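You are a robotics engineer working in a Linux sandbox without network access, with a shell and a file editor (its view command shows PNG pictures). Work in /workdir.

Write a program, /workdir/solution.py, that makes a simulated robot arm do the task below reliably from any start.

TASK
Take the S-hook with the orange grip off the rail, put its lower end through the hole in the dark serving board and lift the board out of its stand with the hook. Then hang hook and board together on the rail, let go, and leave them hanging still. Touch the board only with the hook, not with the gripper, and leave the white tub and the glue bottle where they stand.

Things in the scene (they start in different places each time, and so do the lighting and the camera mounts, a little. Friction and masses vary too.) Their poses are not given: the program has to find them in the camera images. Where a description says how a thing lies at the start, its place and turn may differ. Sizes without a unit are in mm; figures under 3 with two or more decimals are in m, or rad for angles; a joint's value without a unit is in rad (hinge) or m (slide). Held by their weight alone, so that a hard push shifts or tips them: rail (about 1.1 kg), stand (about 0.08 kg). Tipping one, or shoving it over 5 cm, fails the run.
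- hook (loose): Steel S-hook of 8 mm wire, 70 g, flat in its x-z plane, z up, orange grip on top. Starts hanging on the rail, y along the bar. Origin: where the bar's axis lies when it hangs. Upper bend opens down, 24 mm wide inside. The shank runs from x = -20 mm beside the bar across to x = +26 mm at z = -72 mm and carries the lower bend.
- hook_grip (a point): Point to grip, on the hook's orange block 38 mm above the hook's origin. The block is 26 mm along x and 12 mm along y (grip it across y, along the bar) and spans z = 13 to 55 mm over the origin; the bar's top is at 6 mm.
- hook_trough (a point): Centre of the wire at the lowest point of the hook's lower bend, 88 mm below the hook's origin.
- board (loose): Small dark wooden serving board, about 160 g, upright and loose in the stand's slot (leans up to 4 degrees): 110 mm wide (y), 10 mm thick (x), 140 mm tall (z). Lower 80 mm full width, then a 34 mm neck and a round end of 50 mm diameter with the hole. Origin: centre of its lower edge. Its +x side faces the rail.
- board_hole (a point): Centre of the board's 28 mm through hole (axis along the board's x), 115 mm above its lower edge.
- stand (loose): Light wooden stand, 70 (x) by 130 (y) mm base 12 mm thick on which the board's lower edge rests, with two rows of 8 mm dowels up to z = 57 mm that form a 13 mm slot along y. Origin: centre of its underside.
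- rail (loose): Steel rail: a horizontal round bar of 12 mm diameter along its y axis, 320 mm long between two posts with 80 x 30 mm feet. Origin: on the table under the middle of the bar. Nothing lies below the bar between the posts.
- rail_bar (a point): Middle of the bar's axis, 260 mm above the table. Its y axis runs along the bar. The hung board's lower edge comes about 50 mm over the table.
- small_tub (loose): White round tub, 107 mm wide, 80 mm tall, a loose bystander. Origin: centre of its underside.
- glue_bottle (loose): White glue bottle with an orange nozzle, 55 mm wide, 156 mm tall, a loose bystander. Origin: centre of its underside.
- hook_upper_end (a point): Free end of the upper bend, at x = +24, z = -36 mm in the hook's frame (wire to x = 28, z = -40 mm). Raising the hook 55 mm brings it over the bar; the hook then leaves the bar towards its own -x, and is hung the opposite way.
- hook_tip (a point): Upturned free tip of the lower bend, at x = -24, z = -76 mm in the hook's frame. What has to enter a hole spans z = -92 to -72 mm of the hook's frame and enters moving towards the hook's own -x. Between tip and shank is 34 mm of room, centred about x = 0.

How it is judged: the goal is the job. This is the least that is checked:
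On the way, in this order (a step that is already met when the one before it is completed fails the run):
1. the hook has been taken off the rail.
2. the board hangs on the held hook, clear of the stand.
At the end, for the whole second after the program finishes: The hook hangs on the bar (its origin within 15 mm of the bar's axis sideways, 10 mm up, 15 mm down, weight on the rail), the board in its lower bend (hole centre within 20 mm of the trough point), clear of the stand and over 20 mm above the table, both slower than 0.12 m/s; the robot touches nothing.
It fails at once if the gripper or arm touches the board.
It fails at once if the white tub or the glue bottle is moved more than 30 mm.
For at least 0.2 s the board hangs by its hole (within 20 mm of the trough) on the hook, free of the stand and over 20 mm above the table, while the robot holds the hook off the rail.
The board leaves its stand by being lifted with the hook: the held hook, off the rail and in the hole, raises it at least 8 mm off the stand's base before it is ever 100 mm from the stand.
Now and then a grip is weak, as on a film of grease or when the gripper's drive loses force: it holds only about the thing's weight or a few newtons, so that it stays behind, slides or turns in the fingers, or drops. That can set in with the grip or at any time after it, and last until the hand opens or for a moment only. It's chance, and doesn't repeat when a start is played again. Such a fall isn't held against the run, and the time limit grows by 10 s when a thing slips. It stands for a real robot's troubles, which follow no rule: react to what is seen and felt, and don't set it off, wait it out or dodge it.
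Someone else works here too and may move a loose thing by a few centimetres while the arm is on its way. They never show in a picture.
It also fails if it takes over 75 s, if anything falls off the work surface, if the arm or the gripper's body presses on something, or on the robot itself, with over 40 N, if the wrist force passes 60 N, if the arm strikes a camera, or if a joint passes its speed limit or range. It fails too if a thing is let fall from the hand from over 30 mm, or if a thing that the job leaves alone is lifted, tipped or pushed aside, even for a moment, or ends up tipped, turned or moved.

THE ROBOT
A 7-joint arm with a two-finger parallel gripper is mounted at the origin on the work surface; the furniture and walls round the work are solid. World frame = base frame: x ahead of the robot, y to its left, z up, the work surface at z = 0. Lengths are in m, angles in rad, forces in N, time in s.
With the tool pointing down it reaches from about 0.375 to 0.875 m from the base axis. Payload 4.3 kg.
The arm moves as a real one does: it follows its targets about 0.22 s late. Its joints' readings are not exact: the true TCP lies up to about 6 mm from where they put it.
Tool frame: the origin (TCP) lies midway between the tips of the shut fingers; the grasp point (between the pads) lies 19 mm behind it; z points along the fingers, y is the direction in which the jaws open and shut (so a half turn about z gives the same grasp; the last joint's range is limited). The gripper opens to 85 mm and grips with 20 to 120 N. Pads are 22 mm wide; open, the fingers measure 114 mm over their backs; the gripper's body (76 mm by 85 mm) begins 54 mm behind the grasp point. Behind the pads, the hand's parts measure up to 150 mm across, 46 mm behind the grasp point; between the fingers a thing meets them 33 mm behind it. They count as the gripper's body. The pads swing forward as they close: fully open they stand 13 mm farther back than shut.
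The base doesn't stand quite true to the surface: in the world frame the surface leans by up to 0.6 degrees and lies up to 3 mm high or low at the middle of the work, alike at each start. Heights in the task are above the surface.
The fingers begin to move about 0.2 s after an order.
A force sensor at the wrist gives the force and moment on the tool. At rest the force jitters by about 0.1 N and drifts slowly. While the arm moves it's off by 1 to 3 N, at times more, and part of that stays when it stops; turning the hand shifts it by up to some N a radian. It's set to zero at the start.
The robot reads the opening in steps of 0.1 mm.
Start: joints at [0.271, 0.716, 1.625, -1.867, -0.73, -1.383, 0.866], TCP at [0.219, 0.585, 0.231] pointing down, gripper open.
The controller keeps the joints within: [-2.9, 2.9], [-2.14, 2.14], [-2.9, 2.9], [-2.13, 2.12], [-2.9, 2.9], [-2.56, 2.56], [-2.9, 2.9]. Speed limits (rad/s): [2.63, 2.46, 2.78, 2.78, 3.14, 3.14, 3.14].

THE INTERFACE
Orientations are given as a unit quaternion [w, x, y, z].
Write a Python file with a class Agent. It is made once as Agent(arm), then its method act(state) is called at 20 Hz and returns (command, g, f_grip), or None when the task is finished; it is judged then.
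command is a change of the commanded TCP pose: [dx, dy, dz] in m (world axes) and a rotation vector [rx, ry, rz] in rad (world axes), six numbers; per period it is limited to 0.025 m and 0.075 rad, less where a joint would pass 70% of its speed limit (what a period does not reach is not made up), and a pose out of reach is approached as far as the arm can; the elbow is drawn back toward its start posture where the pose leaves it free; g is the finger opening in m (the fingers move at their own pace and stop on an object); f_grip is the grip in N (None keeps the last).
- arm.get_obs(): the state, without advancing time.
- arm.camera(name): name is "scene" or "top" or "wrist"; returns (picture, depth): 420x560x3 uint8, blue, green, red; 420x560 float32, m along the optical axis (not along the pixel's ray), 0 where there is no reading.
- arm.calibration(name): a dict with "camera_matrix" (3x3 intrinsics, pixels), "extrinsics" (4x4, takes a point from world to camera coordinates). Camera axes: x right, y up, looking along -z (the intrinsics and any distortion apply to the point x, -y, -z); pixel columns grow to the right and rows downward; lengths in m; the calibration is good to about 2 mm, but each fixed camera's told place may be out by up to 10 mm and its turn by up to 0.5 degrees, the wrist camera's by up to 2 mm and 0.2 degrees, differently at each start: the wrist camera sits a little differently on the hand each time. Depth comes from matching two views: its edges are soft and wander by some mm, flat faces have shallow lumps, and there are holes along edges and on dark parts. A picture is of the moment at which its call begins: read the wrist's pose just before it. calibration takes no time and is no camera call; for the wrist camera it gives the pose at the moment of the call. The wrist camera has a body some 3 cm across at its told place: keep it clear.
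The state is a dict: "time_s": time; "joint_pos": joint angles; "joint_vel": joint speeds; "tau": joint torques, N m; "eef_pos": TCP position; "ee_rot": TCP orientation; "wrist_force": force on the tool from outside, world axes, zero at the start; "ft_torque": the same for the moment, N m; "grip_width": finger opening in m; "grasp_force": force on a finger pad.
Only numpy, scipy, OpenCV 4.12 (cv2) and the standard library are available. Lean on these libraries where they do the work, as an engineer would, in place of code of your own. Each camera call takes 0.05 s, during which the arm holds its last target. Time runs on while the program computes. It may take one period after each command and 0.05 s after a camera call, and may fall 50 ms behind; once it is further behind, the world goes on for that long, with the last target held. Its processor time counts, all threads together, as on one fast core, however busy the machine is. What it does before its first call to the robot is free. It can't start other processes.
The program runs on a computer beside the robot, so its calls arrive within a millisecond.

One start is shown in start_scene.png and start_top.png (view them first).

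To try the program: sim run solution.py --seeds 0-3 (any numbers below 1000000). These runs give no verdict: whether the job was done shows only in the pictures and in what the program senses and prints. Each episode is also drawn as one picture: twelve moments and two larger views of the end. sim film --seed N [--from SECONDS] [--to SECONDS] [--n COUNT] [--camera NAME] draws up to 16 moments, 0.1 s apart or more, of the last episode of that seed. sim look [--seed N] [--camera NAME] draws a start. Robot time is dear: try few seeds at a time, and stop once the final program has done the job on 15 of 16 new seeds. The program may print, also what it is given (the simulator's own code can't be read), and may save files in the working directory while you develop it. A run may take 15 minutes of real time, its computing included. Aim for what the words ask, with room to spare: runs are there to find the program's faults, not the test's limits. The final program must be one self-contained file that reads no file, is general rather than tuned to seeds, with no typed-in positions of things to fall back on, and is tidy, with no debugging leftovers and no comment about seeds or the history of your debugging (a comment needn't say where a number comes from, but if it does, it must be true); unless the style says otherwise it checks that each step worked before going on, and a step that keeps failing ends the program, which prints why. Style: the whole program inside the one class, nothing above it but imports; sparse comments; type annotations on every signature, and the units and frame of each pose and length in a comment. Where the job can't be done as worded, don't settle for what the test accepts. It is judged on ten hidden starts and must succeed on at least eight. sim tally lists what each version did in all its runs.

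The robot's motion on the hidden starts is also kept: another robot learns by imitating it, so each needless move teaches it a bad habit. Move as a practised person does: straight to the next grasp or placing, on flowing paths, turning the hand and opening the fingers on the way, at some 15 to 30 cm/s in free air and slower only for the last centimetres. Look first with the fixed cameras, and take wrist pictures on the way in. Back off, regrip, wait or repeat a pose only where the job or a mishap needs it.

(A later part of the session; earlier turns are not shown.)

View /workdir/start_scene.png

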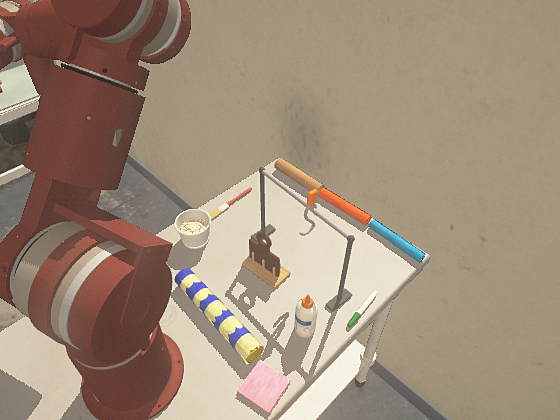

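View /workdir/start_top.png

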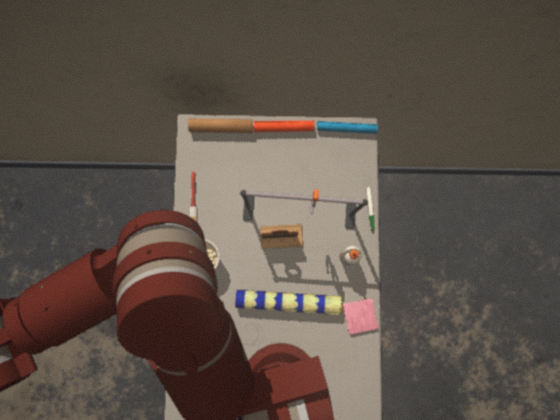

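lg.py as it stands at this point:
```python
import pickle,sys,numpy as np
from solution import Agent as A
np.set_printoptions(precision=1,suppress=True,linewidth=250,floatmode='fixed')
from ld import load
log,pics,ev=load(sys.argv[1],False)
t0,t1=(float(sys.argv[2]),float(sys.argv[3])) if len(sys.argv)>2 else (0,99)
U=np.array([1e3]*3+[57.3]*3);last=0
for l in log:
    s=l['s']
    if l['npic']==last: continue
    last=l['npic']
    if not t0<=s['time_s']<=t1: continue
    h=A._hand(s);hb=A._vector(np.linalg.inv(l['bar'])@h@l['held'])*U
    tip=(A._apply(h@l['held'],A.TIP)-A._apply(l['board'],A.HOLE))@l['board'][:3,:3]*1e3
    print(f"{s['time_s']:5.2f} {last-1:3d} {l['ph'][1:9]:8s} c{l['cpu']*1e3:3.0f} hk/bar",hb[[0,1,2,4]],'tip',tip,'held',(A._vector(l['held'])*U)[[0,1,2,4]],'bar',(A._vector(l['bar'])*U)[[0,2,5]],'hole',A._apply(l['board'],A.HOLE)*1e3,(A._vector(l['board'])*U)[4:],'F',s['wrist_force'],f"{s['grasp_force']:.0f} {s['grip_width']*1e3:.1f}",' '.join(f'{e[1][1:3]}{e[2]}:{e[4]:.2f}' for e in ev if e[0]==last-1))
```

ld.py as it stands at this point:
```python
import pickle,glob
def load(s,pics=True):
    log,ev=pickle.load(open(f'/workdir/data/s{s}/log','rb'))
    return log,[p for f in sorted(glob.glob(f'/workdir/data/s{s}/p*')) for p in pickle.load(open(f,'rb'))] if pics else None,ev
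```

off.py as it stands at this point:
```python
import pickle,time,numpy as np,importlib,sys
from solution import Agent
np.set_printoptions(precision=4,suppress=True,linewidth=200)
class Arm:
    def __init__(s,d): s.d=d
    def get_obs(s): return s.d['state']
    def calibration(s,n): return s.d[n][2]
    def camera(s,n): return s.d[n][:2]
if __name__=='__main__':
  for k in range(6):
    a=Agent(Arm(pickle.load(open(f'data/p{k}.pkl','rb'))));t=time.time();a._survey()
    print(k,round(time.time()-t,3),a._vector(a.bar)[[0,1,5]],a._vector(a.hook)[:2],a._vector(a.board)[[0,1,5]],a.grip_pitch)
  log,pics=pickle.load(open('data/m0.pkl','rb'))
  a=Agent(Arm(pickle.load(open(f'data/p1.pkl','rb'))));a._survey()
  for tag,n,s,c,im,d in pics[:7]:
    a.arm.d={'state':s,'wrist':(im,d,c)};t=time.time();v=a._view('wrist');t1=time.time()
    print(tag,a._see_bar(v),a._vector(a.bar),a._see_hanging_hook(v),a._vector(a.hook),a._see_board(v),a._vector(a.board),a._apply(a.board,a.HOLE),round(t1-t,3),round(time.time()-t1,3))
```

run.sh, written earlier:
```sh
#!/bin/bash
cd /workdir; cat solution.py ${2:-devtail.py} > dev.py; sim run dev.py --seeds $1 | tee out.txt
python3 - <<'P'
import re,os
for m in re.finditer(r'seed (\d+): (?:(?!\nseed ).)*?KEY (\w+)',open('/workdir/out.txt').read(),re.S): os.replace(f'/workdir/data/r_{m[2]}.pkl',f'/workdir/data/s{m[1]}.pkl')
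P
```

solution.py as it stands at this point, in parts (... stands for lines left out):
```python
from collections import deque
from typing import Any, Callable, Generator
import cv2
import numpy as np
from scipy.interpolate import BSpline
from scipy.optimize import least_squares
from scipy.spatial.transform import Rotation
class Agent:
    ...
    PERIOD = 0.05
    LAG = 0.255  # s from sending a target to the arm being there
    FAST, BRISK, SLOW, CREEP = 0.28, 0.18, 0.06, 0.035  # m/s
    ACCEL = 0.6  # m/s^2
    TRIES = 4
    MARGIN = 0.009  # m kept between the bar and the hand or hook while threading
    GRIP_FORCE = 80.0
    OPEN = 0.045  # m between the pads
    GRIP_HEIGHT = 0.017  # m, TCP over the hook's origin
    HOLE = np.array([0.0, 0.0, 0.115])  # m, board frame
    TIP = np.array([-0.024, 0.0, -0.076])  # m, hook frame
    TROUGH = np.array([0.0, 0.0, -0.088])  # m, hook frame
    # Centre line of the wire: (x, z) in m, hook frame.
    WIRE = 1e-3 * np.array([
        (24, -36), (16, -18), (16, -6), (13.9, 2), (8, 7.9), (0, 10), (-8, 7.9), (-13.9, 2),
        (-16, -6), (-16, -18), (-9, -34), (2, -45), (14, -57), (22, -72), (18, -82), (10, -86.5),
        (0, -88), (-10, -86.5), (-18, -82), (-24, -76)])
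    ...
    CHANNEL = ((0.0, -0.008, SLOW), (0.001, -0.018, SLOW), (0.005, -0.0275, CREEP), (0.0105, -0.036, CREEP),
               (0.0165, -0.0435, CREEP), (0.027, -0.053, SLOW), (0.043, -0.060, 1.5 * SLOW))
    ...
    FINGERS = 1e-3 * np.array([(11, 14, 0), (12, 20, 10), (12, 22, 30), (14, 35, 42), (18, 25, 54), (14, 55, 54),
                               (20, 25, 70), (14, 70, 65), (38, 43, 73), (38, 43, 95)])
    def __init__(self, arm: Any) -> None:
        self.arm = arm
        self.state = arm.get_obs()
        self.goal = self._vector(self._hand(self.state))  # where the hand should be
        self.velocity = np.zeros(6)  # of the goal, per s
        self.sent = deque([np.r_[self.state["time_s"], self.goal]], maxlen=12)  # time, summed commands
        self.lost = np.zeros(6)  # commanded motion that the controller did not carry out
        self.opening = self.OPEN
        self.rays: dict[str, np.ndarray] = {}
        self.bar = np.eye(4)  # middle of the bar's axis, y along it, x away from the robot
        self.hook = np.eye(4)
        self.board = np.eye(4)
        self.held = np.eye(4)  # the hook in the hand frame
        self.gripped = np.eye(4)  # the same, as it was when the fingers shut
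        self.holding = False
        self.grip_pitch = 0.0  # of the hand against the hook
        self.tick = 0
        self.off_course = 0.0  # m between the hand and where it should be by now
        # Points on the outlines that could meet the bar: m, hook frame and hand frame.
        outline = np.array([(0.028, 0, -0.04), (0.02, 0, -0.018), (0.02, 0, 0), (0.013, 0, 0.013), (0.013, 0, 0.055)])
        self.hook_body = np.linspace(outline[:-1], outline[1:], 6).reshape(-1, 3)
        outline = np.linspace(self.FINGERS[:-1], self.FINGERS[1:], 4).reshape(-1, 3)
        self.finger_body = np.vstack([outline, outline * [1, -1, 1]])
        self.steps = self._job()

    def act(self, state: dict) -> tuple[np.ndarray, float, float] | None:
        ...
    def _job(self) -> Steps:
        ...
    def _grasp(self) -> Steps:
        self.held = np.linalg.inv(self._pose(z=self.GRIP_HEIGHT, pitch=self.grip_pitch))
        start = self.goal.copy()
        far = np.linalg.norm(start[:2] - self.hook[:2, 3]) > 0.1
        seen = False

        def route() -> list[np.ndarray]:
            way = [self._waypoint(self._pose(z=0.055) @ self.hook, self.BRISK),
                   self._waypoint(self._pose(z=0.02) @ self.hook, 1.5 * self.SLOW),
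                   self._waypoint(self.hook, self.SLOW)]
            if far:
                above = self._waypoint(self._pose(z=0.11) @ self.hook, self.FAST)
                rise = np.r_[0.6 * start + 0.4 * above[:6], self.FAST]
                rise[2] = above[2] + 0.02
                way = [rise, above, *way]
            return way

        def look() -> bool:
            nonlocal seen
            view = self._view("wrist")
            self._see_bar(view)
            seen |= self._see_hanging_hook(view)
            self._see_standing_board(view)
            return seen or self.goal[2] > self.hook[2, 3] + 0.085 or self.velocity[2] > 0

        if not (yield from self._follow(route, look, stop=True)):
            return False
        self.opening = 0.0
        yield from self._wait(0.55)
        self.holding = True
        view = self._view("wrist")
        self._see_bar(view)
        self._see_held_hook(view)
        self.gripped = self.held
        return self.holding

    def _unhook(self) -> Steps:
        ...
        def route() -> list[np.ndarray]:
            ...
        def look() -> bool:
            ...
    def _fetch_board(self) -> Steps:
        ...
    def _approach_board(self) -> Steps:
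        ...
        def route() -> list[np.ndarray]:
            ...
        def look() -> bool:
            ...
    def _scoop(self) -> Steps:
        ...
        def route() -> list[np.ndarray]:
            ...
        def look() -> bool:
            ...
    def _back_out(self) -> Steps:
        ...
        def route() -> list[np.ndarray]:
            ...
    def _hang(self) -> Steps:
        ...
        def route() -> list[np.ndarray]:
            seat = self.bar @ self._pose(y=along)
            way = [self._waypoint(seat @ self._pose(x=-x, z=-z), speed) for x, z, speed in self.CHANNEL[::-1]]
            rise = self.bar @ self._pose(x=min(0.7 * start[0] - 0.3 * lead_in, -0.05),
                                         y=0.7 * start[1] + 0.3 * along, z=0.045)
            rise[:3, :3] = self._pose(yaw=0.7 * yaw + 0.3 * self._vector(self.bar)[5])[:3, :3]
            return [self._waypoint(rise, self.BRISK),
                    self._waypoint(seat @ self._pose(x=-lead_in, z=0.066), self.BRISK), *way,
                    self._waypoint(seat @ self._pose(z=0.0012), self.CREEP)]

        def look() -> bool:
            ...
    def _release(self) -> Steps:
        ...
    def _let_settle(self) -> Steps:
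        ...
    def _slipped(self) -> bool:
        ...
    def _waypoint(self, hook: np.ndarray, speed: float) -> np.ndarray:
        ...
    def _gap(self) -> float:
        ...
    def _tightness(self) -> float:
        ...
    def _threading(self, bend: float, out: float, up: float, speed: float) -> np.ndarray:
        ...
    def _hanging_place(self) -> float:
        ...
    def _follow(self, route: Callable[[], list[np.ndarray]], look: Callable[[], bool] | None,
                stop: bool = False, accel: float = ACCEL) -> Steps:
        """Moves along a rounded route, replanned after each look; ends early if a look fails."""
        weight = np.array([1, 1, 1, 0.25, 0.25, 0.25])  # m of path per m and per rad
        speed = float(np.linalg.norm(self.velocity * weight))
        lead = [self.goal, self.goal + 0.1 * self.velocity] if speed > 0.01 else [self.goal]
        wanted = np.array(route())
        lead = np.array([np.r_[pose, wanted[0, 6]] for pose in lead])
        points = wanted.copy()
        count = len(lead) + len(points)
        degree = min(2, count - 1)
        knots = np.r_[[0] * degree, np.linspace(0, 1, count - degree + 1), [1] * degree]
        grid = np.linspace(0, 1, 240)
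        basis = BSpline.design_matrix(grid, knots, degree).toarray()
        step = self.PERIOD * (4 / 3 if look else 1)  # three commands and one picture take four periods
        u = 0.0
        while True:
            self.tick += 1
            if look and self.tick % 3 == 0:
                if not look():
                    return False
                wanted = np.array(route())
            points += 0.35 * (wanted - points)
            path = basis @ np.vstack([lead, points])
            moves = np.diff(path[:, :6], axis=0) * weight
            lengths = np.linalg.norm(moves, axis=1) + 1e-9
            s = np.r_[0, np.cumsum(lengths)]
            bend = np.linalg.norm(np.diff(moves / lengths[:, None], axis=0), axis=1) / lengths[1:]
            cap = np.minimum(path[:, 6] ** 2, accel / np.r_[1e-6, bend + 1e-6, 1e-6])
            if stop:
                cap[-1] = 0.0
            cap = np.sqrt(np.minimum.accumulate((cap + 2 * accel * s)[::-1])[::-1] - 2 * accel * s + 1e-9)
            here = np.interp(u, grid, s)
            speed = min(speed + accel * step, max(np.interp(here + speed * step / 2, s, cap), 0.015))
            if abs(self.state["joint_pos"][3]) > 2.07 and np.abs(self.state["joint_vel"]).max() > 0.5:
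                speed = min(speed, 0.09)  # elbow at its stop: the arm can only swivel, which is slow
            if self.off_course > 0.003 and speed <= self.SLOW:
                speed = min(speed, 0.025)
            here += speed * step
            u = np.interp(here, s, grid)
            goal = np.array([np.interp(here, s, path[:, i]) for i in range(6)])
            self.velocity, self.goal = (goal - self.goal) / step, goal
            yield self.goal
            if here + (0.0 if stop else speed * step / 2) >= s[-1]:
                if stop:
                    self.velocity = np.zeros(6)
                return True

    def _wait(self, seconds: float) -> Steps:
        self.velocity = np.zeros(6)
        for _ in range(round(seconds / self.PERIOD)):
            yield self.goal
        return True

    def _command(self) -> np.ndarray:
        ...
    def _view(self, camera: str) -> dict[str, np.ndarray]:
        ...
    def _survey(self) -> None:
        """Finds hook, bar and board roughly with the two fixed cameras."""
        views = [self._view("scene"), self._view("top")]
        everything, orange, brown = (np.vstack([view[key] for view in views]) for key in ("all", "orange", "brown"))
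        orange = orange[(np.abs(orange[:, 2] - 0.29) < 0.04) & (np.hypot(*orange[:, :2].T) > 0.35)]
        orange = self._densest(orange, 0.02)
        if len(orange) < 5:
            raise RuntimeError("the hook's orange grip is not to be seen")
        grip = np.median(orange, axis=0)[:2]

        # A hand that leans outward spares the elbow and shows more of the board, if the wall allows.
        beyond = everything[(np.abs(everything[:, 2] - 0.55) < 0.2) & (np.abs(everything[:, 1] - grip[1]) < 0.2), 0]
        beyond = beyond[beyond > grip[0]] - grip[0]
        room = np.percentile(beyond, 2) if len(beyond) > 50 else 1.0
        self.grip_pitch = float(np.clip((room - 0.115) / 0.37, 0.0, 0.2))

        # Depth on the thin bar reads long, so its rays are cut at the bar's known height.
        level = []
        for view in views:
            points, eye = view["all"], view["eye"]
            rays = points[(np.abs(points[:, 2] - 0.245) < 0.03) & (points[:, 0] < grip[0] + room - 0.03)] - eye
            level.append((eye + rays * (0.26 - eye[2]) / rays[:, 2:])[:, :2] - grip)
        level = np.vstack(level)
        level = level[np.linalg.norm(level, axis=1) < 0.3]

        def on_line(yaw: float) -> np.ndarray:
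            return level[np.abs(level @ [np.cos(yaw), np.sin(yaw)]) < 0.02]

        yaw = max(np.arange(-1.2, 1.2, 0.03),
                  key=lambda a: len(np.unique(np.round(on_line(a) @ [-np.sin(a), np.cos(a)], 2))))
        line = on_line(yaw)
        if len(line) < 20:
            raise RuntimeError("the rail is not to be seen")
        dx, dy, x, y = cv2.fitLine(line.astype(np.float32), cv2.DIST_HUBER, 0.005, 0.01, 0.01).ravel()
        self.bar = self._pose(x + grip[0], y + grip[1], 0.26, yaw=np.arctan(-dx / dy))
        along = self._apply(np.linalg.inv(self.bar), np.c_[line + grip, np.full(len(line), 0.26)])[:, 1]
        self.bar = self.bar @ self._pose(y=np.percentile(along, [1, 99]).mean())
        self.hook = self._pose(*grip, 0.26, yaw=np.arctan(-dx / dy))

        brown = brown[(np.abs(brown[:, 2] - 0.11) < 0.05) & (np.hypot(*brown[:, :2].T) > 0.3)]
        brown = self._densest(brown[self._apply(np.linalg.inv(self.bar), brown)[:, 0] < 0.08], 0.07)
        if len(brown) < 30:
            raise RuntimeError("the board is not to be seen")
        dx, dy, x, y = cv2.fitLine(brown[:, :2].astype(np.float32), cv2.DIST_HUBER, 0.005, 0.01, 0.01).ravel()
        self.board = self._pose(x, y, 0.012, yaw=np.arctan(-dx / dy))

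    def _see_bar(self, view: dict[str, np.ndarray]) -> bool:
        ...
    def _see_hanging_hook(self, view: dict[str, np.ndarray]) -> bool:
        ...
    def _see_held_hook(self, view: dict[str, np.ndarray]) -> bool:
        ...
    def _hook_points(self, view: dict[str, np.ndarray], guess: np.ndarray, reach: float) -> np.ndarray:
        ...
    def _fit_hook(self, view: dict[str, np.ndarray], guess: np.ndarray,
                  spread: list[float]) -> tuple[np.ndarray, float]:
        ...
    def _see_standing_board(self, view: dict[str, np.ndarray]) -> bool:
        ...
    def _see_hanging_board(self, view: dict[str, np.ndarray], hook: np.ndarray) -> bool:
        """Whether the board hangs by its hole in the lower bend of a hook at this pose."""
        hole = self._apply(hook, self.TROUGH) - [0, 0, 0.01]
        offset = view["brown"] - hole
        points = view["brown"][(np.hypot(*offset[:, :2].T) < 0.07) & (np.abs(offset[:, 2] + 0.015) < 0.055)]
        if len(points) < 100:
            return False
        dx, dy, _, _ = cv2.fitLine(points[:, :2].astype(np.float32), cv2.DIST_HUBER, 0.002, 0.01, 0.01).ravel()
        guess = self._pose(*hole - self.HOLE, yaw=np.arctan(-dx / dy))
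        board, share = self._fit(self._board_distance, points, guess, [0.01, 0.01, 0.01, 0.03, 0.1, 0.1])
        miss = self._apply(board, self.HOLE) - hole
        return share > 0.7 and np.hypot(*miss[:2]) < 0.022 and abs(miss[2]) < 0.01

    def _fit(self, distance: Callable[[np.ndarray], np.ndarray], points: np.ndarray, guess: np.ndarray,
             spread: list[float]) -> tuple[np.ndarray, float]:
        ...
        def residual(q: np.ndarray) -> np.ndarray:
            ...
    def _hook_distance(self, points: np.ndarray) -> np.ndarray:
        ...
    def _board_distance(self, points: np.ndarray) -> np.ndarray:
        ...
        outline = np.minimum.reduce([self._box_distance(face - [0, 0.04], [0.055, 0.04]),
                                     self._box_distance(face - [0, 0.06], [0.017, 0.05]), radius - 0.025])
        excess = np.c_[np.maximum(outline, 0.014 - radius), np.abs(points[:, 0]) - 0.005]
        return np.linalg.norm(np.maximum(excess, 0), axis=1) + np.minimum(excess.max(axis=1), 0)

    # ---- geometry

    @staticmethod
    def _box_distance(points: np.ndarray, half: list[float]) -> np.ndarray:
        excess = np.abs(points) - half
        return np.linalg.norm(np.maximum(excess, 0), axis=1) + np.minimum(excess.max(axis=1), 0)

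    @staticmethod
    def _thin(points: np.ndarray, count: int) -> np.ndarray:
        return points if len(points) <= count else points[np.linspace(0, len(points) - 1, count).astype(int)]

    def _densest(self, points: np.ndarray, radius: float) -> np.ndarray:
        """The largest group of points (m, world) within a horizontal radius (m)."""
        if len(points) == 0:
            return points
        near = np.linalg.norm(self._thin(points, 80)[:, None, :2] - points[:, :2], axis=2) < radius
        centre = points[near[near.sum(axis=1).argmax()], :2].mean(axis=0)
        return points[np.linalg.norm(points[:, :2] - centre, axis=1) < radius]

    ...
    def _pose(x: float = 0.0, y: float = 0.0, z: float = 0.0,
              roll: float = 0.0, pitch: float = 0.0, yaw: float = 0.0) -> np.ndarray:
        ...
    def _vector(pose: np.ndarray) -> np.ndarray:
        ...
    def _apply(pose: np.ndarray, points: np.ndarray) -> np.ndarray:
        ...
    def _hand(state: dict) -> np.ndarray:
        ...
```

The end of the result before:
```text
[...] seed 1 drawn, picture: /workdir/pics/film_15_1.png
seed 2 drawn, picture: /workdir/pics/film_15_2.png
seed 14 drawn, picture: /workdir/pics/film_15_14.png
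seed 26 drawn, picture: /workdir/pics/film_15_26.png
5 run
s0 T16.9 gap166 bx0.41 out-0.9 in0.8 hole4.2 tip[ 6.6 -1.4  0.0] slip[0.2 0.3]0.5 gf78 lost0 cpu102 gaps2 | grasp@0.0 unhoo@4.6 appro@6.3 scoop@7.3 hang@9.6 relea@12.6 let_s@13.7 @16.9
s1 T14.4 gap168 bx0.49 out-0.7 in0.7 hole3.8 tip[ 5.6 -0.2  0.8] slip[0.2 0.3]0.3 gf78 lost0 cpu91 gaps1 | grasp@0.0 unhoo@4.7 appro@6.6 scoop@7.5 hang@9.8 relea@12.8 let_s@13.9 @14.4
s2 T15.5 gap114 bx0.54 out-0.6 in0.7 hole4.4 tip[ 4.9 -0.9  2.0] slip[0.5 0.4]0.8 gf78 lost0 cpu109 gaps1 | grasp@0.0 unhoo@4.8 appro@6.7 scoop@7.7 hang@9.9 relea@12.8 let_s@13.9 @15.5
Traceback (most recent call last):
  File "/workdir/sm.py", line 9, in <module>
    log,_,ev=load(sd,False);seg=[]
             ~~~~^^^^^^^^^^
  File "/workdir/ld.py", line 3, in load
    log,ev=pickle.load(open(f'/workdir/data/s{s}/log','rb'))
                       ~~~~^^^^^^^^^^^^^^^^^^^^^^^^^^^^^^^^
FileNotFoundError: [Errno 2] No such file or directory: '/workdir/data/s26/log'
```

```bash
cd /workdir; sim film --seed 26 --from 6.5 --to 8 --n 12 --camera wrist; python3 lg.py 1 4 6; python3 lg.py 1 12 15
```

View /workdir/pics/film_15_26.png

```text
picture: /workdir/pics/part_0_26.png
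 4.00  21 grasp/_f c 77 hk/bar [  0.4 -14.3  16.4   2.3] tip [142.7 -12.6  74.5] held [  3.4   0.0 -16.7 -11.4] bar [652.0 263.7  12.4] hole [489.7   4.4 127.8] [-1.1 16.0] F [-1.5  0.3 -0.8] 0 45.0 la2701:1.00 ho300:1.00 bo410:1.00
 4.70  22 unhook/_ c 73 hk/bar [ -0.3 -14.7  -0.6   2.0] tip [141.9 -13.0  57.3] held [  2.0   0.7 -16.6 -11.4] bar [651.8 263.8  12.4] hole [489.7   4.4 127.8] [-1.1 16.0] F [ 1.1  1.2 17.6] 79 11.0 la2791:1.00 ho300:1.00
 4.80  23 unhook/_ c 42 hk/bar [ -0.2 -14.7  -0.6   2.1] tip [141.9 -13.0  57.4] held [  2.0   0.7 -16.4 -11.3] bar [651.8 263.8  12.4] hole [489.7   4.4 127.8] [-1.1 16.0] F [ 0.2  3.3 22.0] 80 11.0 ho300:0.99
 5.00  24 unhook/_ c 42 hk/bar [ -0.2 -14.6  -0.4   2.1] tip [141.9 -13.0  57.6] held [  2.0   0.9 -16.4 -11.3] bar [651.8 263.8  12.4] hole [489.7   4.4 127.8] [-1.1 16.0] F [-1.2  1.3  8.1] 78 11.0 ho300:1.00
 5.20  25 unhook/_ c 42 hk/bar [ -1.8 -17.8   8.7   2.3] tip [140.0 -16.2  66.8] held [  1.9   0.8 -16.4 -11.3] bar [651.8 263.8  12.4] hole [489.7   4.4 127.8] [-1.1 16.0] F [-1.4  0.1 -0.5] 78 11.0 ho300:0.99
 5.40  26 unhook/_ c 39 hk/bar [ -1.5 -17.7  21.5   2.0] tip [140.9 -16.1  79.4] held [  2.0   0.7 -16.5 -11.3] bar [651.8 263.8  12.4] hole [489.7   4.4 127.8] [-1.1 16.0] F [-1.2 -0.7 -0.9] 78 11.0 ho300:0.99
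 5.60  27 unhook/_ c 37 hk/bar [ -3.5 -13.7  27.4   2.0] tip [139.3 -12.1  85.4] held [  1.9   0.9 -16.5 -11.3] bar [651.8 263.8  12.4] hole [489.7   4.4 127.8] [-1.1 16.0] F [-1.3  0.6 -1.1] 78 11.0 ho300:1.00
 5.80  28 unhook/_ c 50 hk/bar [ -5.6 -10.2  33.5   1.9] tip [138.7 -11.4  90.7] held [  2.0   0.9 -16.5 -11.3] bar [651.8 263.8  12.4] hole [488.6   8.0 127.3] [-1.7 15.6] F [-0.7  0.2 -1.0] 78 11.0 ho300:1.00 bo179:1.00
 6.00  29 unhook/_ c 56 hk/bar [ -8.8 -12.8  40.5   2.0] tip [131.6 -12.2 101.4] held [  1.9   0.6 -16.4 -11.1] bar [651.8 263.8  12.4] hole [490.2   6.8 127.2] [-0.2 15.7] F [-3.2 -0.9 -1.6] 78 11.0 ho300:0.98 bo246:1.00
12.00  59 hang/_fo c 40 hk/bar [-10.1 -16.0  35.1   0.1] tip [134.3 -12.2  93.4] held [  2.0   0.7 -16.5 -11.3] bar [652.2 263.9  12.5] hole [490.5   2.0 128.4] [-0.5 16.1] F [-0.3 -0.8 -2.8] 78 11.0 ho300:0.99
12.20  60 hang/_fo c 42 hk/bar [ -6.5 -15.6  29.0   0.3] tip [137.7 -11.9  87.4] held [  1.9   0.9 -16.5 -11.2] bar [652.2 263.9  12.5] hole [490.5   2.0 128.4] [-0.5 16.1] F [-1.2  0.4 -1.8] 78 11.0 ho300:0.99
12.40  61 hang/_fo c 49 hk/bar [ -1.5 -15.1  21.8  -0.0] tip [143.0 -11.5  80.0] held [  2.0   0.9 -16.4 -11.2] bar [652.2 263.9  12.5] hole [490.5   2.0 128.4] [-0.5 16.1] F [-0.9 -0.5 -1.6] 78 11.0 ho300:1.00
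12.60  62 hang/_fo c 48 hk/bar [  2.2 -15.9  12.2  -0.3] tip [147.0 -12.3  70.3] held [  1.9   0.5 -16.4 -11.3] bar [652.2 263.9  12.5] hole [490.5   2.0 128.4] [-0.5 16.1] F [-0.8  0.6 -1.6] 78 11.0 ho300:1.00
13.90  64 let_sett c 91 hk/bar [  1.0 -13.4  71.8  -0.2] tip [146.3 -10.5 129.9] held [  1.9   0.5 -16.4 -11.3] bar [652.2 263.9  12.5] hole [490.5   2.0 128.4] [-0.5 16.1] F [-0.9  0.1  0.1] 0 45.0 
14.10  65 let_sett c 25 hk/bar [ -0.5 -14.1  72.9   0.0] tip [144.4 -11.1 131.1] held [  1.9   0.5 -16.4 -11.3] bar [652.2 263.9  12.5] hole [490.5   2.0 128.4] [-0.5 16.1] F [-1.2  0.3  0.2] 0 45.0 
14.25  66 let_sett c 25 hk/bar [ -0.4 -14.3  73.5   0.0] tip [144.5 -11.3 131.7] held [  1.9   0.5 -16.4 -11.3] bar [652.2 263.9  12.5] hole [490.5   2.0 128.4] [-0.5 16.1] F [-0.9  0.0  0.5] 0 45.0 
14.40  67          c 23 hk/bar [ -0.3 -14.4  73.7   0.0] tip [144.6 -11.3 131.9] held [  1.9   0.5 -16.4 -11.3] bar [652.2 263.9  12.5] hole [490.5   2.0 128.4] [-0.5 16.1] F [-1.1  0.2  0.1] 0 45.0
```

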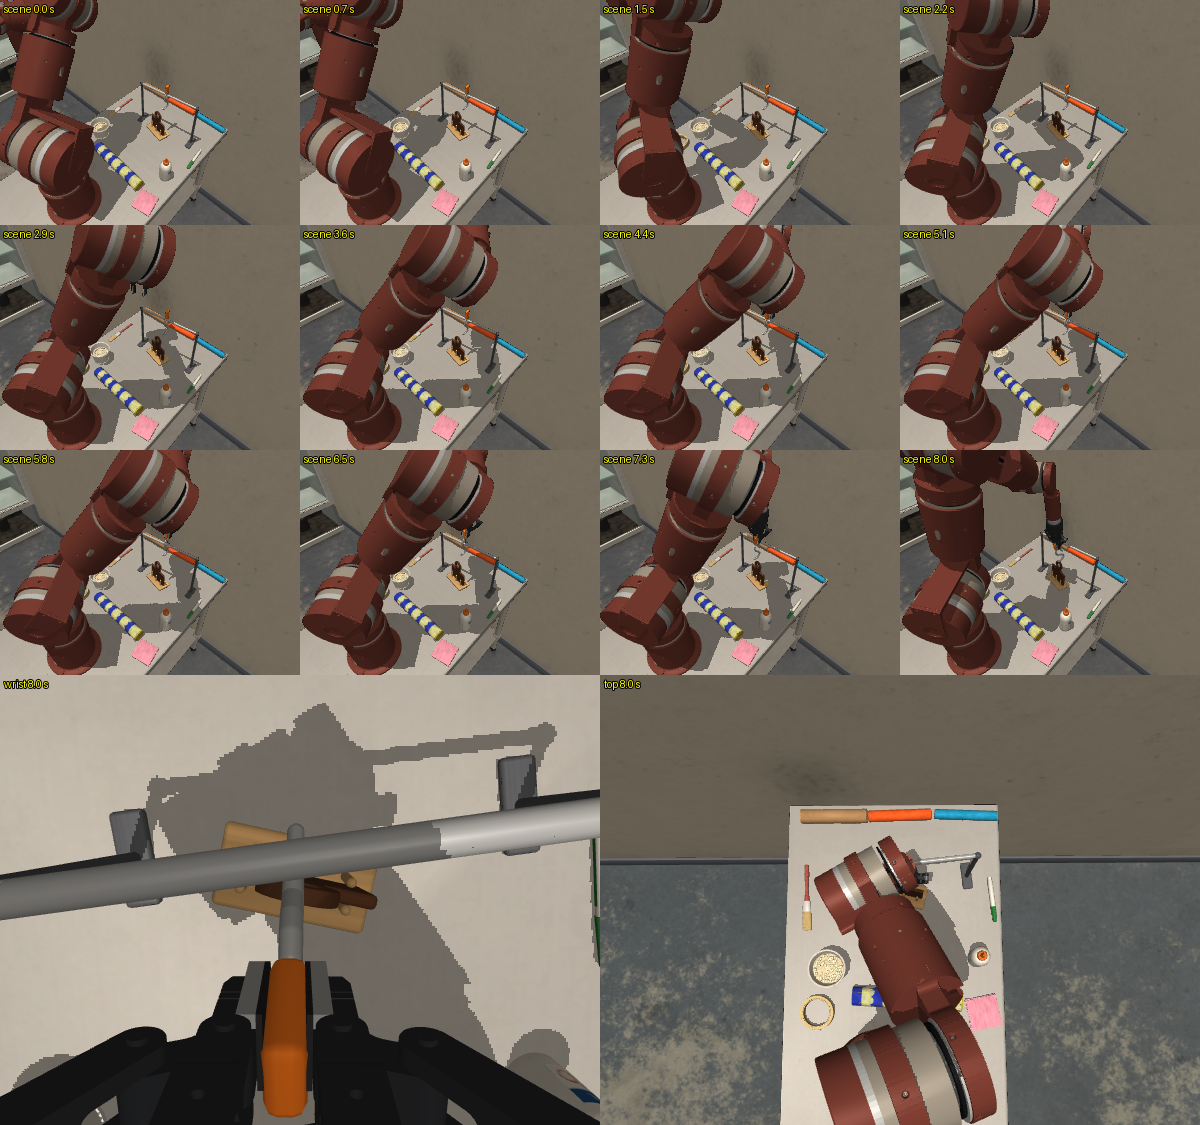

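View /workdir/pics/part_0_26.png

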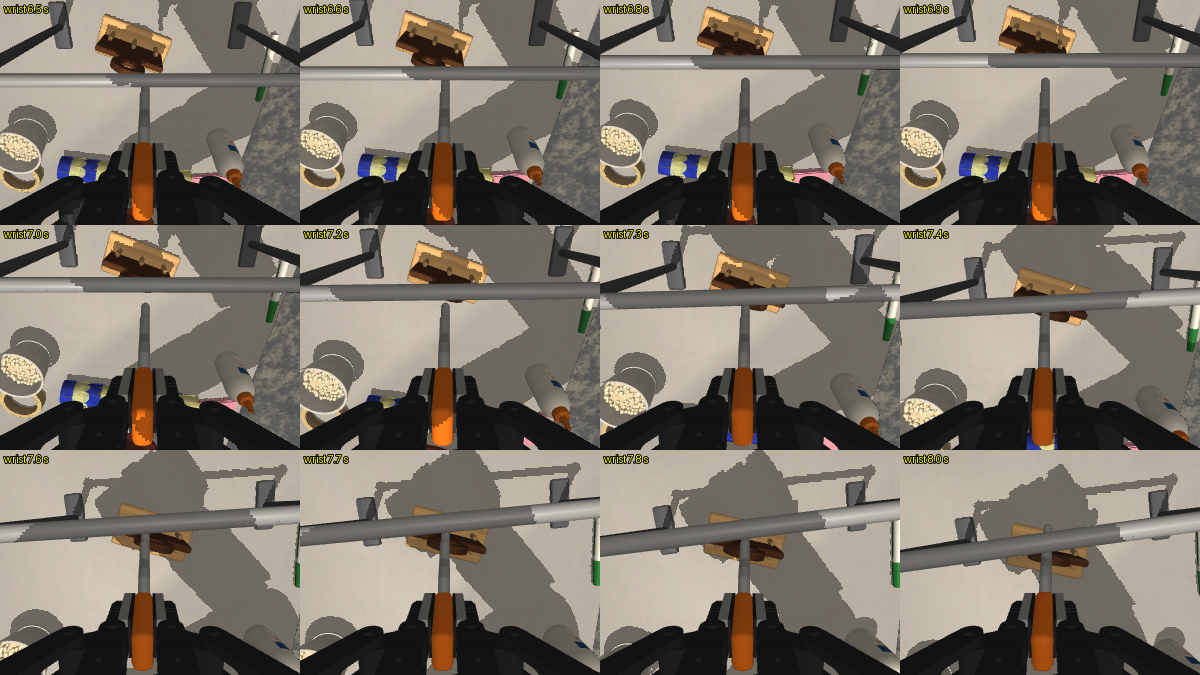

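```bash
cd /workdir; cat > devtail.py <<'E'

import pickle as _pk, time as _tm, os as _os
_Base=Agent
class _Arm:
    def __init__(s,arm):
        s.arm=arm; s.n=0; key='%08x'%(int(abs(arm.calibration('scene')['extrinsics'][0,3])*1e9)%2**32)
        s.dir=f'/workdir/data/r_{key}'; _os.makedirs(s.dir,exist_ok=True); print('KEY',key,flush=True)
    def get_obs(s): return s.arm.get_obs()
    def calibration(s,n): return s.arm.calibration(n)
    def camera(s,n):
        st=s.arm.get_obs();c=s.arm.calibration(n);im,d=s.arm.camera(n)
        with open(f'{s.dir}/p{s.n:04d}','wb') as f:_pk.dump((n,st,c,im,d),f)
        s.n+=1;return im,d
class Agent(_Base):
    def __init__(self,arm):
        super().__init__(_Arm(arm)); self.ev=[]; self.f=open(self.arm.dir+'/log','wb')
    def act(self,state):
        t=_tm.process_time()
        try: r=super().act(state)
        except Exception:
            import traceback; print(traceback.format_exc()); r=None
        g=self.steps;ph=[]
        while g is not None and hasattr(g,'gi_code'): ph.append(g.gi_code.co_name); g=g.gi_yieldfrom
        ph='/'.join(ph[1:])
        _pk.dump((dict(s=state,goal=self.goal.copy(),lost=self.lost.copy(),held=self.held.copy(),bar=self.bar.copy(),hook=self.hook.copy(),board=self.board.copy(),ph=ph,cpu=_tm.process_time()-t,cmd=r,npic=self.arm.n),self.ev),self.f);self.f.flush();self.ev=[]
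        return r
    def _fit(self,distance,points,guess,spread):
        r=super()._fit(distance,points,guess,spread)
        self.ev.append((self.arm.n-1,distance.__name__,len(points),r[0],r[1])); return r
E
cat > ld.py <<'E'
import pickle,glob
def load(s,pics=True):
    log=[];ev=[];f=open(f'/workdir/data/s{s}/log','rb')
    while True:
        try:l,e=pickle.load(f)
        except EOFError:break
        log.append(l);ev+=e
    return log,[pickle.load(open(f,'rb')) for f in sorted(glob.glob(f'/workdir/data/s{s}/p*'))] if pics else None,ev
E
cat > tr.py <<'E'
import sys,numpy as np
from ld import load
from solution import Agent as A
np.set_printoptions(precision=1,suppress=True,linewidth=250,floatmode='fixed')
log,_,ev=load(sys.argv[1],False);t0,t1=map(float,sys.argv[2:4]);U=np.array([1e3]*3+[57.3]*3)
for l in log:
    s=l['s']
    if t0<=s['time_s']<=t1:
        f=lambda H:np.r_[(A._apply(H@l['held'],A.TIP)-A._apply(l['board'],A.HOLE))@l['board'][:3,:3]*1e3,A._vector(H@l['held'])[4]*57.3]
        print(f"{s['time_s']:.2f} {l['ph'][-22:-8]:14s} goal",f(A._pose(*l['goal'])),'act',f(A._hand(s)),'lost',l['lost']*U,'q',s['joint_pos'][[0,2,3]]*57.3,'qd',abs(s['joint_vel']).max().round(1),'F',s['wrist_force'])
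E
python3 - <<'E'
import pickle,numpy as np,glob
import solution
from off import *
log,ev=pickle.load(open('data/s0/log','rb'));pics=[p for f in sorted(glob.glob('data/s0/p*')) for p in pickle.load(open(f,'rb'))]
a=Agent(Arm({'state':pics[0][1]}));last=0
for l in log:
    if l['npic']==last:continue
    last=l['npic'];n,s,c,im,d=pics[last-1]
    if s['time_s']<9: continue
    a.arm.d={'state':s,'wrist':(im,d,c)};v=a._view('wrist');a.bar=l['bar'];hk=l['hook']
    if 'sett' in l['ph']: a._see_hanging_hook(v);hk=a.hook
    a.board=hk@a._pose(z=-0.213);a._see_standing_board(v);a._see_standing_board(v)
    print(round(s['time_s'],2),l['ph'][:8],np.degrees(a._vector(hk)[4]).round(1),(a._apply(np.linalg.inv(hk)@a.board,a.HOLE)*1e3).round(1),np.degrees(a._vector(np.linalg.inv(a.bar)@a.board)[4:]).round(1))
E
rm -rf data/s*; ./run.sh 26; python3 tr.py 26 6.6 9
```

```text
9.05 _fetch_b -0.3 [  2.6   0.  -97.2] [-0.2 -9.2]
9.25 _fetch_b 0.0 [  3.2   0.1 -97.2] [-0.6 -9.6]
9.45 _fetch_b 0.1 [  3.3   0.  -97.4] [-0.1 -9.2]
9.65 _hang/_f -0.0 [  3.8  -0.1 -97.2] [-1.9 -9.7]
9.85 _hang/_f -0.3 [  4.9   0.1 -97.4] [ -6.4 -10.2]
10.05 _hang/_f -0.0 [  3.2   0.  -97.3] [ 0.6 -9. ]
10.25 _hang/_f 0.0 [  2.6  -0.  -97.6] [-1.1 -7.3]
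10.45 _hang/_f 0.2 [  4.2  -0.  -97.6] [-6.  -4.8]
10.65 _hang/_f 0.2 [  2.8   0.3 -97.3] [-1.4 -1.5]
10.85 _hang/_f 0.1 [  4.2  -0.4 -97.9] [-6.4 -0.2]
11.05 _hang/_f -0.1 [  3.1  -0.6 -97.4] [-2.6  0.1]
11.25 _hang/_f -0.1 [  3.9   0.8 -96.9] [-5.4 -1.6]
11.45 _hang/_f 0.2 [  3.8   0.  -97.6] [-2.8 -0.8]
11.65 _hang/_f -0.1 [  3.5  -0.8 -97.3] [-3.4  0.4]
11.85 _hang/_f -0.3 [  3.6   0.  -97.4] [-4.8 -0.3]
12.05 _hang/_f -0.3 [  2.9   0.4 -97.3] [-3.   0.3]
12.25 _hang/_f -0.0 [  3.9  -0.9 -97.7] [-4.8 -0.2]
13.7 _let_set 2.3 [  4.5  -5.1 -97.5] [-3.3  0.8]
13.85 _let_set 5.8 [  3.8  -4.9 -97.4] [ 0.2 -0.1]
14.0 _let_set 7.1 [  3.7   0.  -97.7] [1.5 0.1]
14.15 _let_set 4.8 [  4.    4.9 -97.2] [-0.9  1.2]
14.3 _let_set 1.5 [  4.3   1.3 -97.1] [-4.2  1.3]
14.45 _let_set 1.3 [  3.6  -1.  -97.6] [-4.4  0.9]
14.6 _let_set 4.7 [  3.8  -6.  -97.5] [-0.8  0.4]
14.75 _let_set 6.6 [  3.   -3.8 -97.6] [1.2 0.2]
14.9 _let_set 5.5 [  3.7  -0.3 -97.7] [0.1 0.4]
15.05 _let_set 2.1 [  3.8   2.  -97.1] [-3.1  0.6]
15.2 _let_set 1.1 [  3.9  -1.4 -97.5] [-4.6  1.2]
15.35 _let_set 3.6 [  3.6  -4.5 -97.4] [-2.1  0.4]
15.5 _let_set 6.3 [  3.1  -5.6 -97.3] [1.  0.2]
15.65 _let_set 6.2 [  3.7   0.9 -97.6] [0.8 0.2]
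15.8 _let_set 3.1 [  3.8   1.5 -97.4] [-2.6  0.9]
15.95 _let_set 1.3 [  4.1   2.7 -97.3] [-4.5  1.4]
16.1 _let_set 2.7 [  3.8  -3.3 -97.4] [-2.8  0.4]
16.25 _let_set 5.7 [  3.4  -5.4 -97.5] [0.5 0.2]
16.4 _let_set 6.6 [  3.6  -2.1 -97.5] [0.9 0.1]
16.55 _let_set 4.2 [  4.1   2.4 -97.3] [-1.3  1. ]
16.7 _let_set 1.5 [  3.9   3.2 -97.4] [-4.2  1.2]
16.85  1.2 [  2.5  -0.3 -97.5] [-3.4  1. ]
seed 26: stopped at 7.88 s: the force at the wrist passed 60 N (7.88 s)
  peaks (forces smoothed over 0.04 s; joint_speed as a share of its limit): {'wrist_N': 61.08, 'joint_speed': 0.55}
  printed:
    KEY 13464e41
seed 26 drawn, picture: /workdir/pics/film_16_26.png
1 run
6.60 approach_board goal [-34.7 -27.3 104.3   1.2] act [-19.7 -34.3 118.0   2.0] lost [-0.1 -0.2 -0.5  0.0  0.0  0.0] q [-57.1  96.5 -95.0] qd 0.2 F [-0.2 -0.5 -0.9]
6.70 approach_board goal [-37.2 -23.6  97.1   0.8] act [-23.8 -33.7 117.7   1.8] lost [-0.2 -0.3 -0.4  0.0  0.1  0.0] q [-57.9  97.0 -96.0] qd 0.2 F [-0.5  0.8 -0.3]
6.75 approach_board goal [-38.1 -20.1  90.1  -0.0] act [-26.1 -32.7 115.8   1.6] lost [-0.2 -0.3 -0.4  0.0  0.1  0.0] q [-58.3  97.2 -96.8] qd 0.3 F [-0.8 -0.7 -0.4]
6.80 approach_board goal [-38.2 -16.5  83.0  -1.6] act [-29.6 -31.4 112.7   1.4] lost [-0.3 -0.3 -0.4  0.0  0.1  0.0] q [-58.6  97.5 -97.6] qd 0.3 F [ 0.7 -0.6  0.4]
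6.90 approach_board goal [-35.5 -12.8  75.8  -3.8] act [-34.2 -26.4 103.0   0.8] lost [-0.4 -0.3 -0.3  0.0  0.1  0.0] q [-59.1  97.9 -99.8] qd 0.4 F [ 0.5  1.0 -1.7]
6.95 approach_board goal [-31.1  -9.6  69.5  -6.4] act [-36.4 -24.0  97.7   0.5] lost [-0.5 -0.3 -0.4  0.0  0.1  0.0] q [ -59.4   98.1 -101.0] qd 0.4 F [ 0.7  0.6 -1.1]
7.00 approach_board goal [-25.1  -7.6  64.4  -9.3] act [-36.6 -22.7  92.8  -0.0] lost [-0.6 -0.3 -0.4  0.0  0.1  0.0] q [ -59.9   98.5 -102.3] qd 0.6 F [ 0.7 -1.3 -1.0]
7.10 approach_board goal [-18.9  -5.2  60.0 -12.4] act [-34.3 -14.0  81.8  -2.5] lost [-0.7 -0.4 -0.3 -0.0  0.2  0.0] q [ -61.8   99.9 -105.6] qd 1.0 F [ 2.5  1.3 -0.6]
7.15 approach_board goal [-11.9  -3.1  55.7 -15.7] act [-32.9 -11.0  76.8  -4.0] lost [-0.8 -0.6 -0.4 -0.1  0.2  0.0] q [ -63.2  101.0 -107.6] qd 0.9 F [ 1.9  0.4 -0.2]
7.20 approach_board goal [ -4.9  -1.1  51.0 -18.8] act [-31.4  -9.2  72.4  -5.6] lost [-0.9 -0.7 -0.4 -0.1  0.2  0.0] q [ -64.8  102.3 -109.7] qd 1.0 F [-0.0  0.8 -1.0]
7.30 approach_board goal [  1.0   0.2  46.7 -21.2] act [-22.9  -3.0  64.8 -10.0] lost [-1.0 -0.9 -0.5 -0.1  0.2  0.0] q [ -69.3  105.8 -114.4] qd 1.4 F [ 0.5 -0.3 -2.1]
7.35 approach_board goal [  5.9   1.2  42.4 -22.9] act [-19.6  -1.4  61.3 -12.1] lost [-1.0 -1.1 -0.6 -0.1  0.2 -0.0] q [ -71.7  107.7 -116.8] qd 1.2 F [-0.5  0.1  0.3]
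7.40 approach_board goal [ 10.0   2.1  38.9 -23.6] act [-18.6  -1.2  57.8 -13.3] lost [ 0.8 -1.9 -0.4 -0.1 -0.7 -0.7] q [ -73.4  108.6 -118.8] qd 1.1 F [-0.8 -0.2  0.2]
7.50 approach_board goal [ 12.3   2.5  34.8 -23.9] act [-22.8   0.5  47.4 -14.3] lost [ 3.1 -2.7  0.1 -0.2 -1.7 -1.2] q [ -73.6  105.2 -120.9] qd 1.1 F [-0.6  2.3 -1.7]
7.55 approach_board goal [ 14.3   2.9  29.3 -23.7] act [-21.6  -2.4  43.8 -14.7] lost [ 5.3 -2.8  0.4 -0.2 -2.9 -1.4] q [ -72.5  101.7 -121.3] qd 1.3 F [-0.6 -1.3 -2.2]
7.60 approach_board goal [ 15.1   3.5  23.9 -23.7] act [-19.5  -6.2  42.4 -15.3] lost [ 6.9 -2.1  0.4 -0.1 -4.2 -1.4] q [ -70.8   97.8 -121.5] qd 1.4 F [-0.4 -0.9 -2.0]
7.70 approach_board goal [ 16.4   3.6  17.9 -23.7] act [-10.7  -6.9  39.3 -16.9] lost [ 7.7 -1.8  0.2 -0.1 -5.2 -1.6] q [ -65.7   89.4 -121.6] qd 1.5 F [ 0.5  1.0 -0.5]
7.75 approach_board goal [ 17.2   3.7  12.0 -23.5] act [ -7.1  -5.6  37.3 -17.6] lost [ 8.6 -1.6  0.0 -0.0 -5.9 -1.8] q [ -62.8   85.3 -121.7] qd 1.4 F [ 0.6  0.2 -1.7]
7.80 approach_board goal [ 17.3   3.1   6.1 -23.0] act [ -5.5  -3.9  34.7 -18.0] lost [ 9.8 -1.7 -0.8 -0.0 -6.6 -2.1] q [ -59.9   81.4 -121.8] qd 1.4 F [ 1.7 -0.1 -0.8]
```

```bash
cd /workdir; python3 - <<'E'
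from ld import load
from solution import Agent as A
import numpy as np
log,_,_=load(26,False)
for l in log[-14:]:
    H=A._hand(l['s']);print(round(np.linalg.norm(A._apply(H,np.array([0,0,0.373]))-[0,0,0.365]),3),l['s']['joint_pos'][2:4].round(2))
s=open('solution.py').read()
s=s.replace('''            if stop:
                cap[-1] = 0.0
''','''            fold = self._fold(path)
            cap[1:] = np.minimum(cap[1:], (self.SWIVEL * lengths / np.maximum(np.diff(fold), 1e-9)) ** 2)
            if stop:
                cap[-1] = 0.0
''')
a=s.index('            if abs(self.state["joint_pos"][3])');b=s.index("            here += speed * step")
s=s[:a]+'''            if self.off_course > 0.002 + 0.02 * speed:  # let the arm catch up
                speed = min(speed, max(speed - 2 * accel * step, 0.025))
'''+s[b:]
s=s.replace('''    def _wait(self''','''    @staticmethod
    def _fold(path: np.ndarray) -> np.ndarray:
        """For hand pose vectors: how far (m) the wrist is inside the reach at which the elbow meets its stop."""
        wrist = path[:, :3] + Rotation.from_euler("xyz", path[:, 3:6]).apply([0, 0, 0.373])
        return np.maximum(0.59 - np.linalg.norm(wrist - [0, 0, 0.365], axis=1), 0)

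    def _wait(self''')
s=s.replace('''    TRIES = 4
''','''    SWIVEL = 0.05  # m/s at which the wrist can draw in once the elbow is at its stop
    TRIES = 4
''')
s=s.replace("    GRIP_HEIGHT = 0.017  # m, TCP over the hook's origin\n","")
s=s.replace("np.linalg.inv(self._pose(z=self.GRIP_HEIGHT, pitch=self.grip_pitch))","np.linalg.inv(self._pose(z=0.036, pitch=self.grip_pitch) @ self._pose(z=-0.019))")
s=s.replace("/ 0.37, 0.0, 0.2))","/ 0.37, 0.0, 0.3))")
s=s.replace('''        yield from self._wait(0.55)
''','''        yield from self._wait(0.2)
        self.goal[2] += 0.001  # so that the shut hand does not press the hook on the bar
        yield from self._wait(0.35)
''')
s=s.replace('''            seat = self.bar @ self._pose(y=along)
''','''            seat = self.bar @ self._pose(y=along, pitch=self.balance)
''')
s=s.replace('''                self._see_bar(view)
            return self.holding

        yaw''','''                self._see_bar(view)
                self._see_hanging_board(view, self.hook)
            return self.holding

        yaw''')
s=s.replace('''        return share > 0.7 and np.hypot(*miss[:2]) < 0.022 and abs(miss[2]) < 0.01
''','''        if share < 0.7 or np.hypot(*miss[:2]) > 0.022 or abs(miss[2]) > 0.01:
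            return False
        x, _, z = self._apply(np.linalg.inv(hook) @ board, np.array([0, 0, 0.05]))  # its centre of mass
        self.balance += 0.25 * (np.clip(-0.9 * x / z, -0.05, 0.1) - self.balance)
        return True
''')
s=s.replace('''        self.tick = 0
''','''        self.balance = 0.04  # pitch at which the hook would hang still
        self.tick = 0
''')
open('solution.py','w').write(s)
E
sed -i 's/gp=0.2/gp=0.3/' geo.py; python3 geo.py | awk 'NR%3==0'; ./run.sh 0,26,38; python3 sm.py 0 26 38
```

```text
0.69 [ 1.71 -1.76]
0.684 [ 1.72 -1.79]
0.668 [ 1.74 -1.84]
0.657 [ 1.76 -1.88]
0.647 [ 1.78 -1.91]
0.621 [ 1.85 -2.  ]
0.608 [ 1.88 -2.04]
0.597 [ 1.89 -2.07]
0.581 [ 1.84 -2.11]
0.577 [ 1.77 -2.12]
0.573 [ 1.71 -2.12]
0.567 [ 1.56 -2.12]
0.564 [ 1.49 -2.12]
0.561 [ 1.42 -2.13]
gap 250 yaw -23 y  60  |unh 1.6s bar  0.4 fin 12.9 |app 1.9s bar 17.9 fin 78.7 brd 23.0 lean  0 |sco 2.1s bar179.6 fin128.3 brd  4.9 lean  0 |han 3.7s bar  0.4 fin 10.5 hang 0.055
gap 150 yaw -23 y  60  |unh 1.6s bar  0.4 fin 12.9 |app 1.1s bar 16.3 fin 34.2 brd 23.0 lean  0 |sco 2.1s bar 79.7 fin 33.2 brd  4.9 lean  0 |han 3.2s bar  0.5 fin 10.5 hang 0.055
gap 110 yaw -23 y  60  |unh 1.6s bar  0.4 fin 12.9 |app 1.4s bar 15.5 fin 13.1 brd 23.0 lean  0 |sco 2.1s bar 39.7 fin 10.9 brd  4.9 lean  0 |han 3.1s bar  0.4 fin 10.5 hang 0.055
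gap  90 yaw -23 y  60  |unh 1.6s bar  0.4 fin 12.9 |app 1.4s bar 15.5 fin 10.7 brd 18.8 lean  4 |sco 2.1s bar 31.0 fin 10.1 brd  4.9 lean  4 |han 3.1s bar  0.5 fin 10.5 hang 0.055
gap  70 yaw -23 y  60  |unh 1.6s bar  0.4 fin 12.9 |app 1.3s bar 13.9 fin 10.6 brd  9.9 lean  8 |sco 2.2s bar 25.2 fin 11.6 brd  4.8 lean  9 |han 3.0s bar  0.4 fin 10.5 hang 0.055
gap  50 yaw -23 y  60  |unh 1.6s bar  0.4 fin 12.9 |app 1.3s bar 12.0 fin  9.9 brd  5.5 lean 14 |sco 2.3s bar 18.0 fin  9.4 brd  4.7 lean 15 |han 2.9s bar  0.4 fin 10.5 hang 0.03
gap  30 yaw -23 y  60  |unh 1.6s bar  0.4 fin 12.9 |app 1.7s bar  9.3 fin 10.1 brd  5.7 lean 24 |sco 2.7s bar 15.4 fin  8.9 brd  5.3 lean 23 |han 3.1s bar  0.4 fin 10.5 hang -0.015
gap  15 yaw -23 y  60  |unh 1.6s bar  0.4 fin 12.9 |app 2.9s bar  8.8 fin 11.1 brd  5.7 lean 34 |sco 3.1s bar 11.5 fin  9.7 brd  5.8 lean 30 |han 3.3s bar  0.4 fin 10.5 hang -0.05
gap   0 yaw -23 y  60  |unh 1.6s bar  0.4 fin 12.9 |app 4.0s bar  8.5 fin 11.9 brd  5.6 lean 43 |sco 3.3s bar  8.7 fin  9.5 |han 3.4s bar  0.4 fin 10.5 hang -0.07
gap -15 yaw -23 y  60  |unh 1.6s bar  0.4 fin 12.9 |app 4.1s bar  0.1 fin 10.3 brd  5.5 lean 46 |sco 3.3s bar  8.1 fin  9.9 |han 3.5s bar  0.4 fin 10.5 hang -0.065
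seed 0: ran (15.65 s)
  peaks (forces smoothed over 0.04 s; joint_speed as a share of its limit): {'wrist_N': 2.61, 'joint_speed': 0.28}
  printed:
    KEY 13b7f394
seed 26: ran (17.3 s, 0.05 s of it while the program computed)
  peaks (forces smoothed over 0.04 s; joint_speed as a share of its limit): {'wrist_N': 7.29, 'joint_speed': 0.4}
  printed:
    KEY 13464e41
seed 38: ran (19.25 s)
  peaks (forces smoothed over 0.04 s; joint_speed as a share of its limit): {'wrist_N': 3.02, 'joint_speed': 0.46}
  printed:
    KEY 13e03fc8
seed 0 drawn, picture: /workdir/pics/film_19_0.png
seed 26 drawn, picture: /workdir/pics/film_19_26.png
seed 38 drawn, picture: /workdir/pics/film_19_38.png
3 run
s0 T14.3 gap167 bx0.41 out-1.4 in0.7 hole4.1 tip[6.2 0.3 0.6] slip[1.4 1.9]1.1 gf8 lost0 cpu120 gaps1 | grasp@0.0 unhoo@4.7 appro@6.4 scoop@7.4 hang@9.7 relea@12.7 let_s@13.8 @14.3
s26 T15.9 gap32 bx0.55 out-0.4 in0.1 hole4.5 tip[5.7 5.1 2.2] slip[0.4 0.4]0.3 gf78 lost0 cpu133 gaps2 | grasp@0.0 unhoo@4.8 appro@6.5 scoop@8.7 hang@11.4 relea@14.5 let_s@15.6 @15.9
s38 T17.9 gap18 bx0.53 out-0.7 in-0.4 hole6.5 tip[ 4.2 -0.3  2.7] slip[0.3 0.3]0.3 gf78 lost1 cpu120 gaps1 | grasp@0.0 unhoo@4.9 appro@6.5 scoop@10.5 hang@13.3 relea@16.4 let_s@17.6 @17.9
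```

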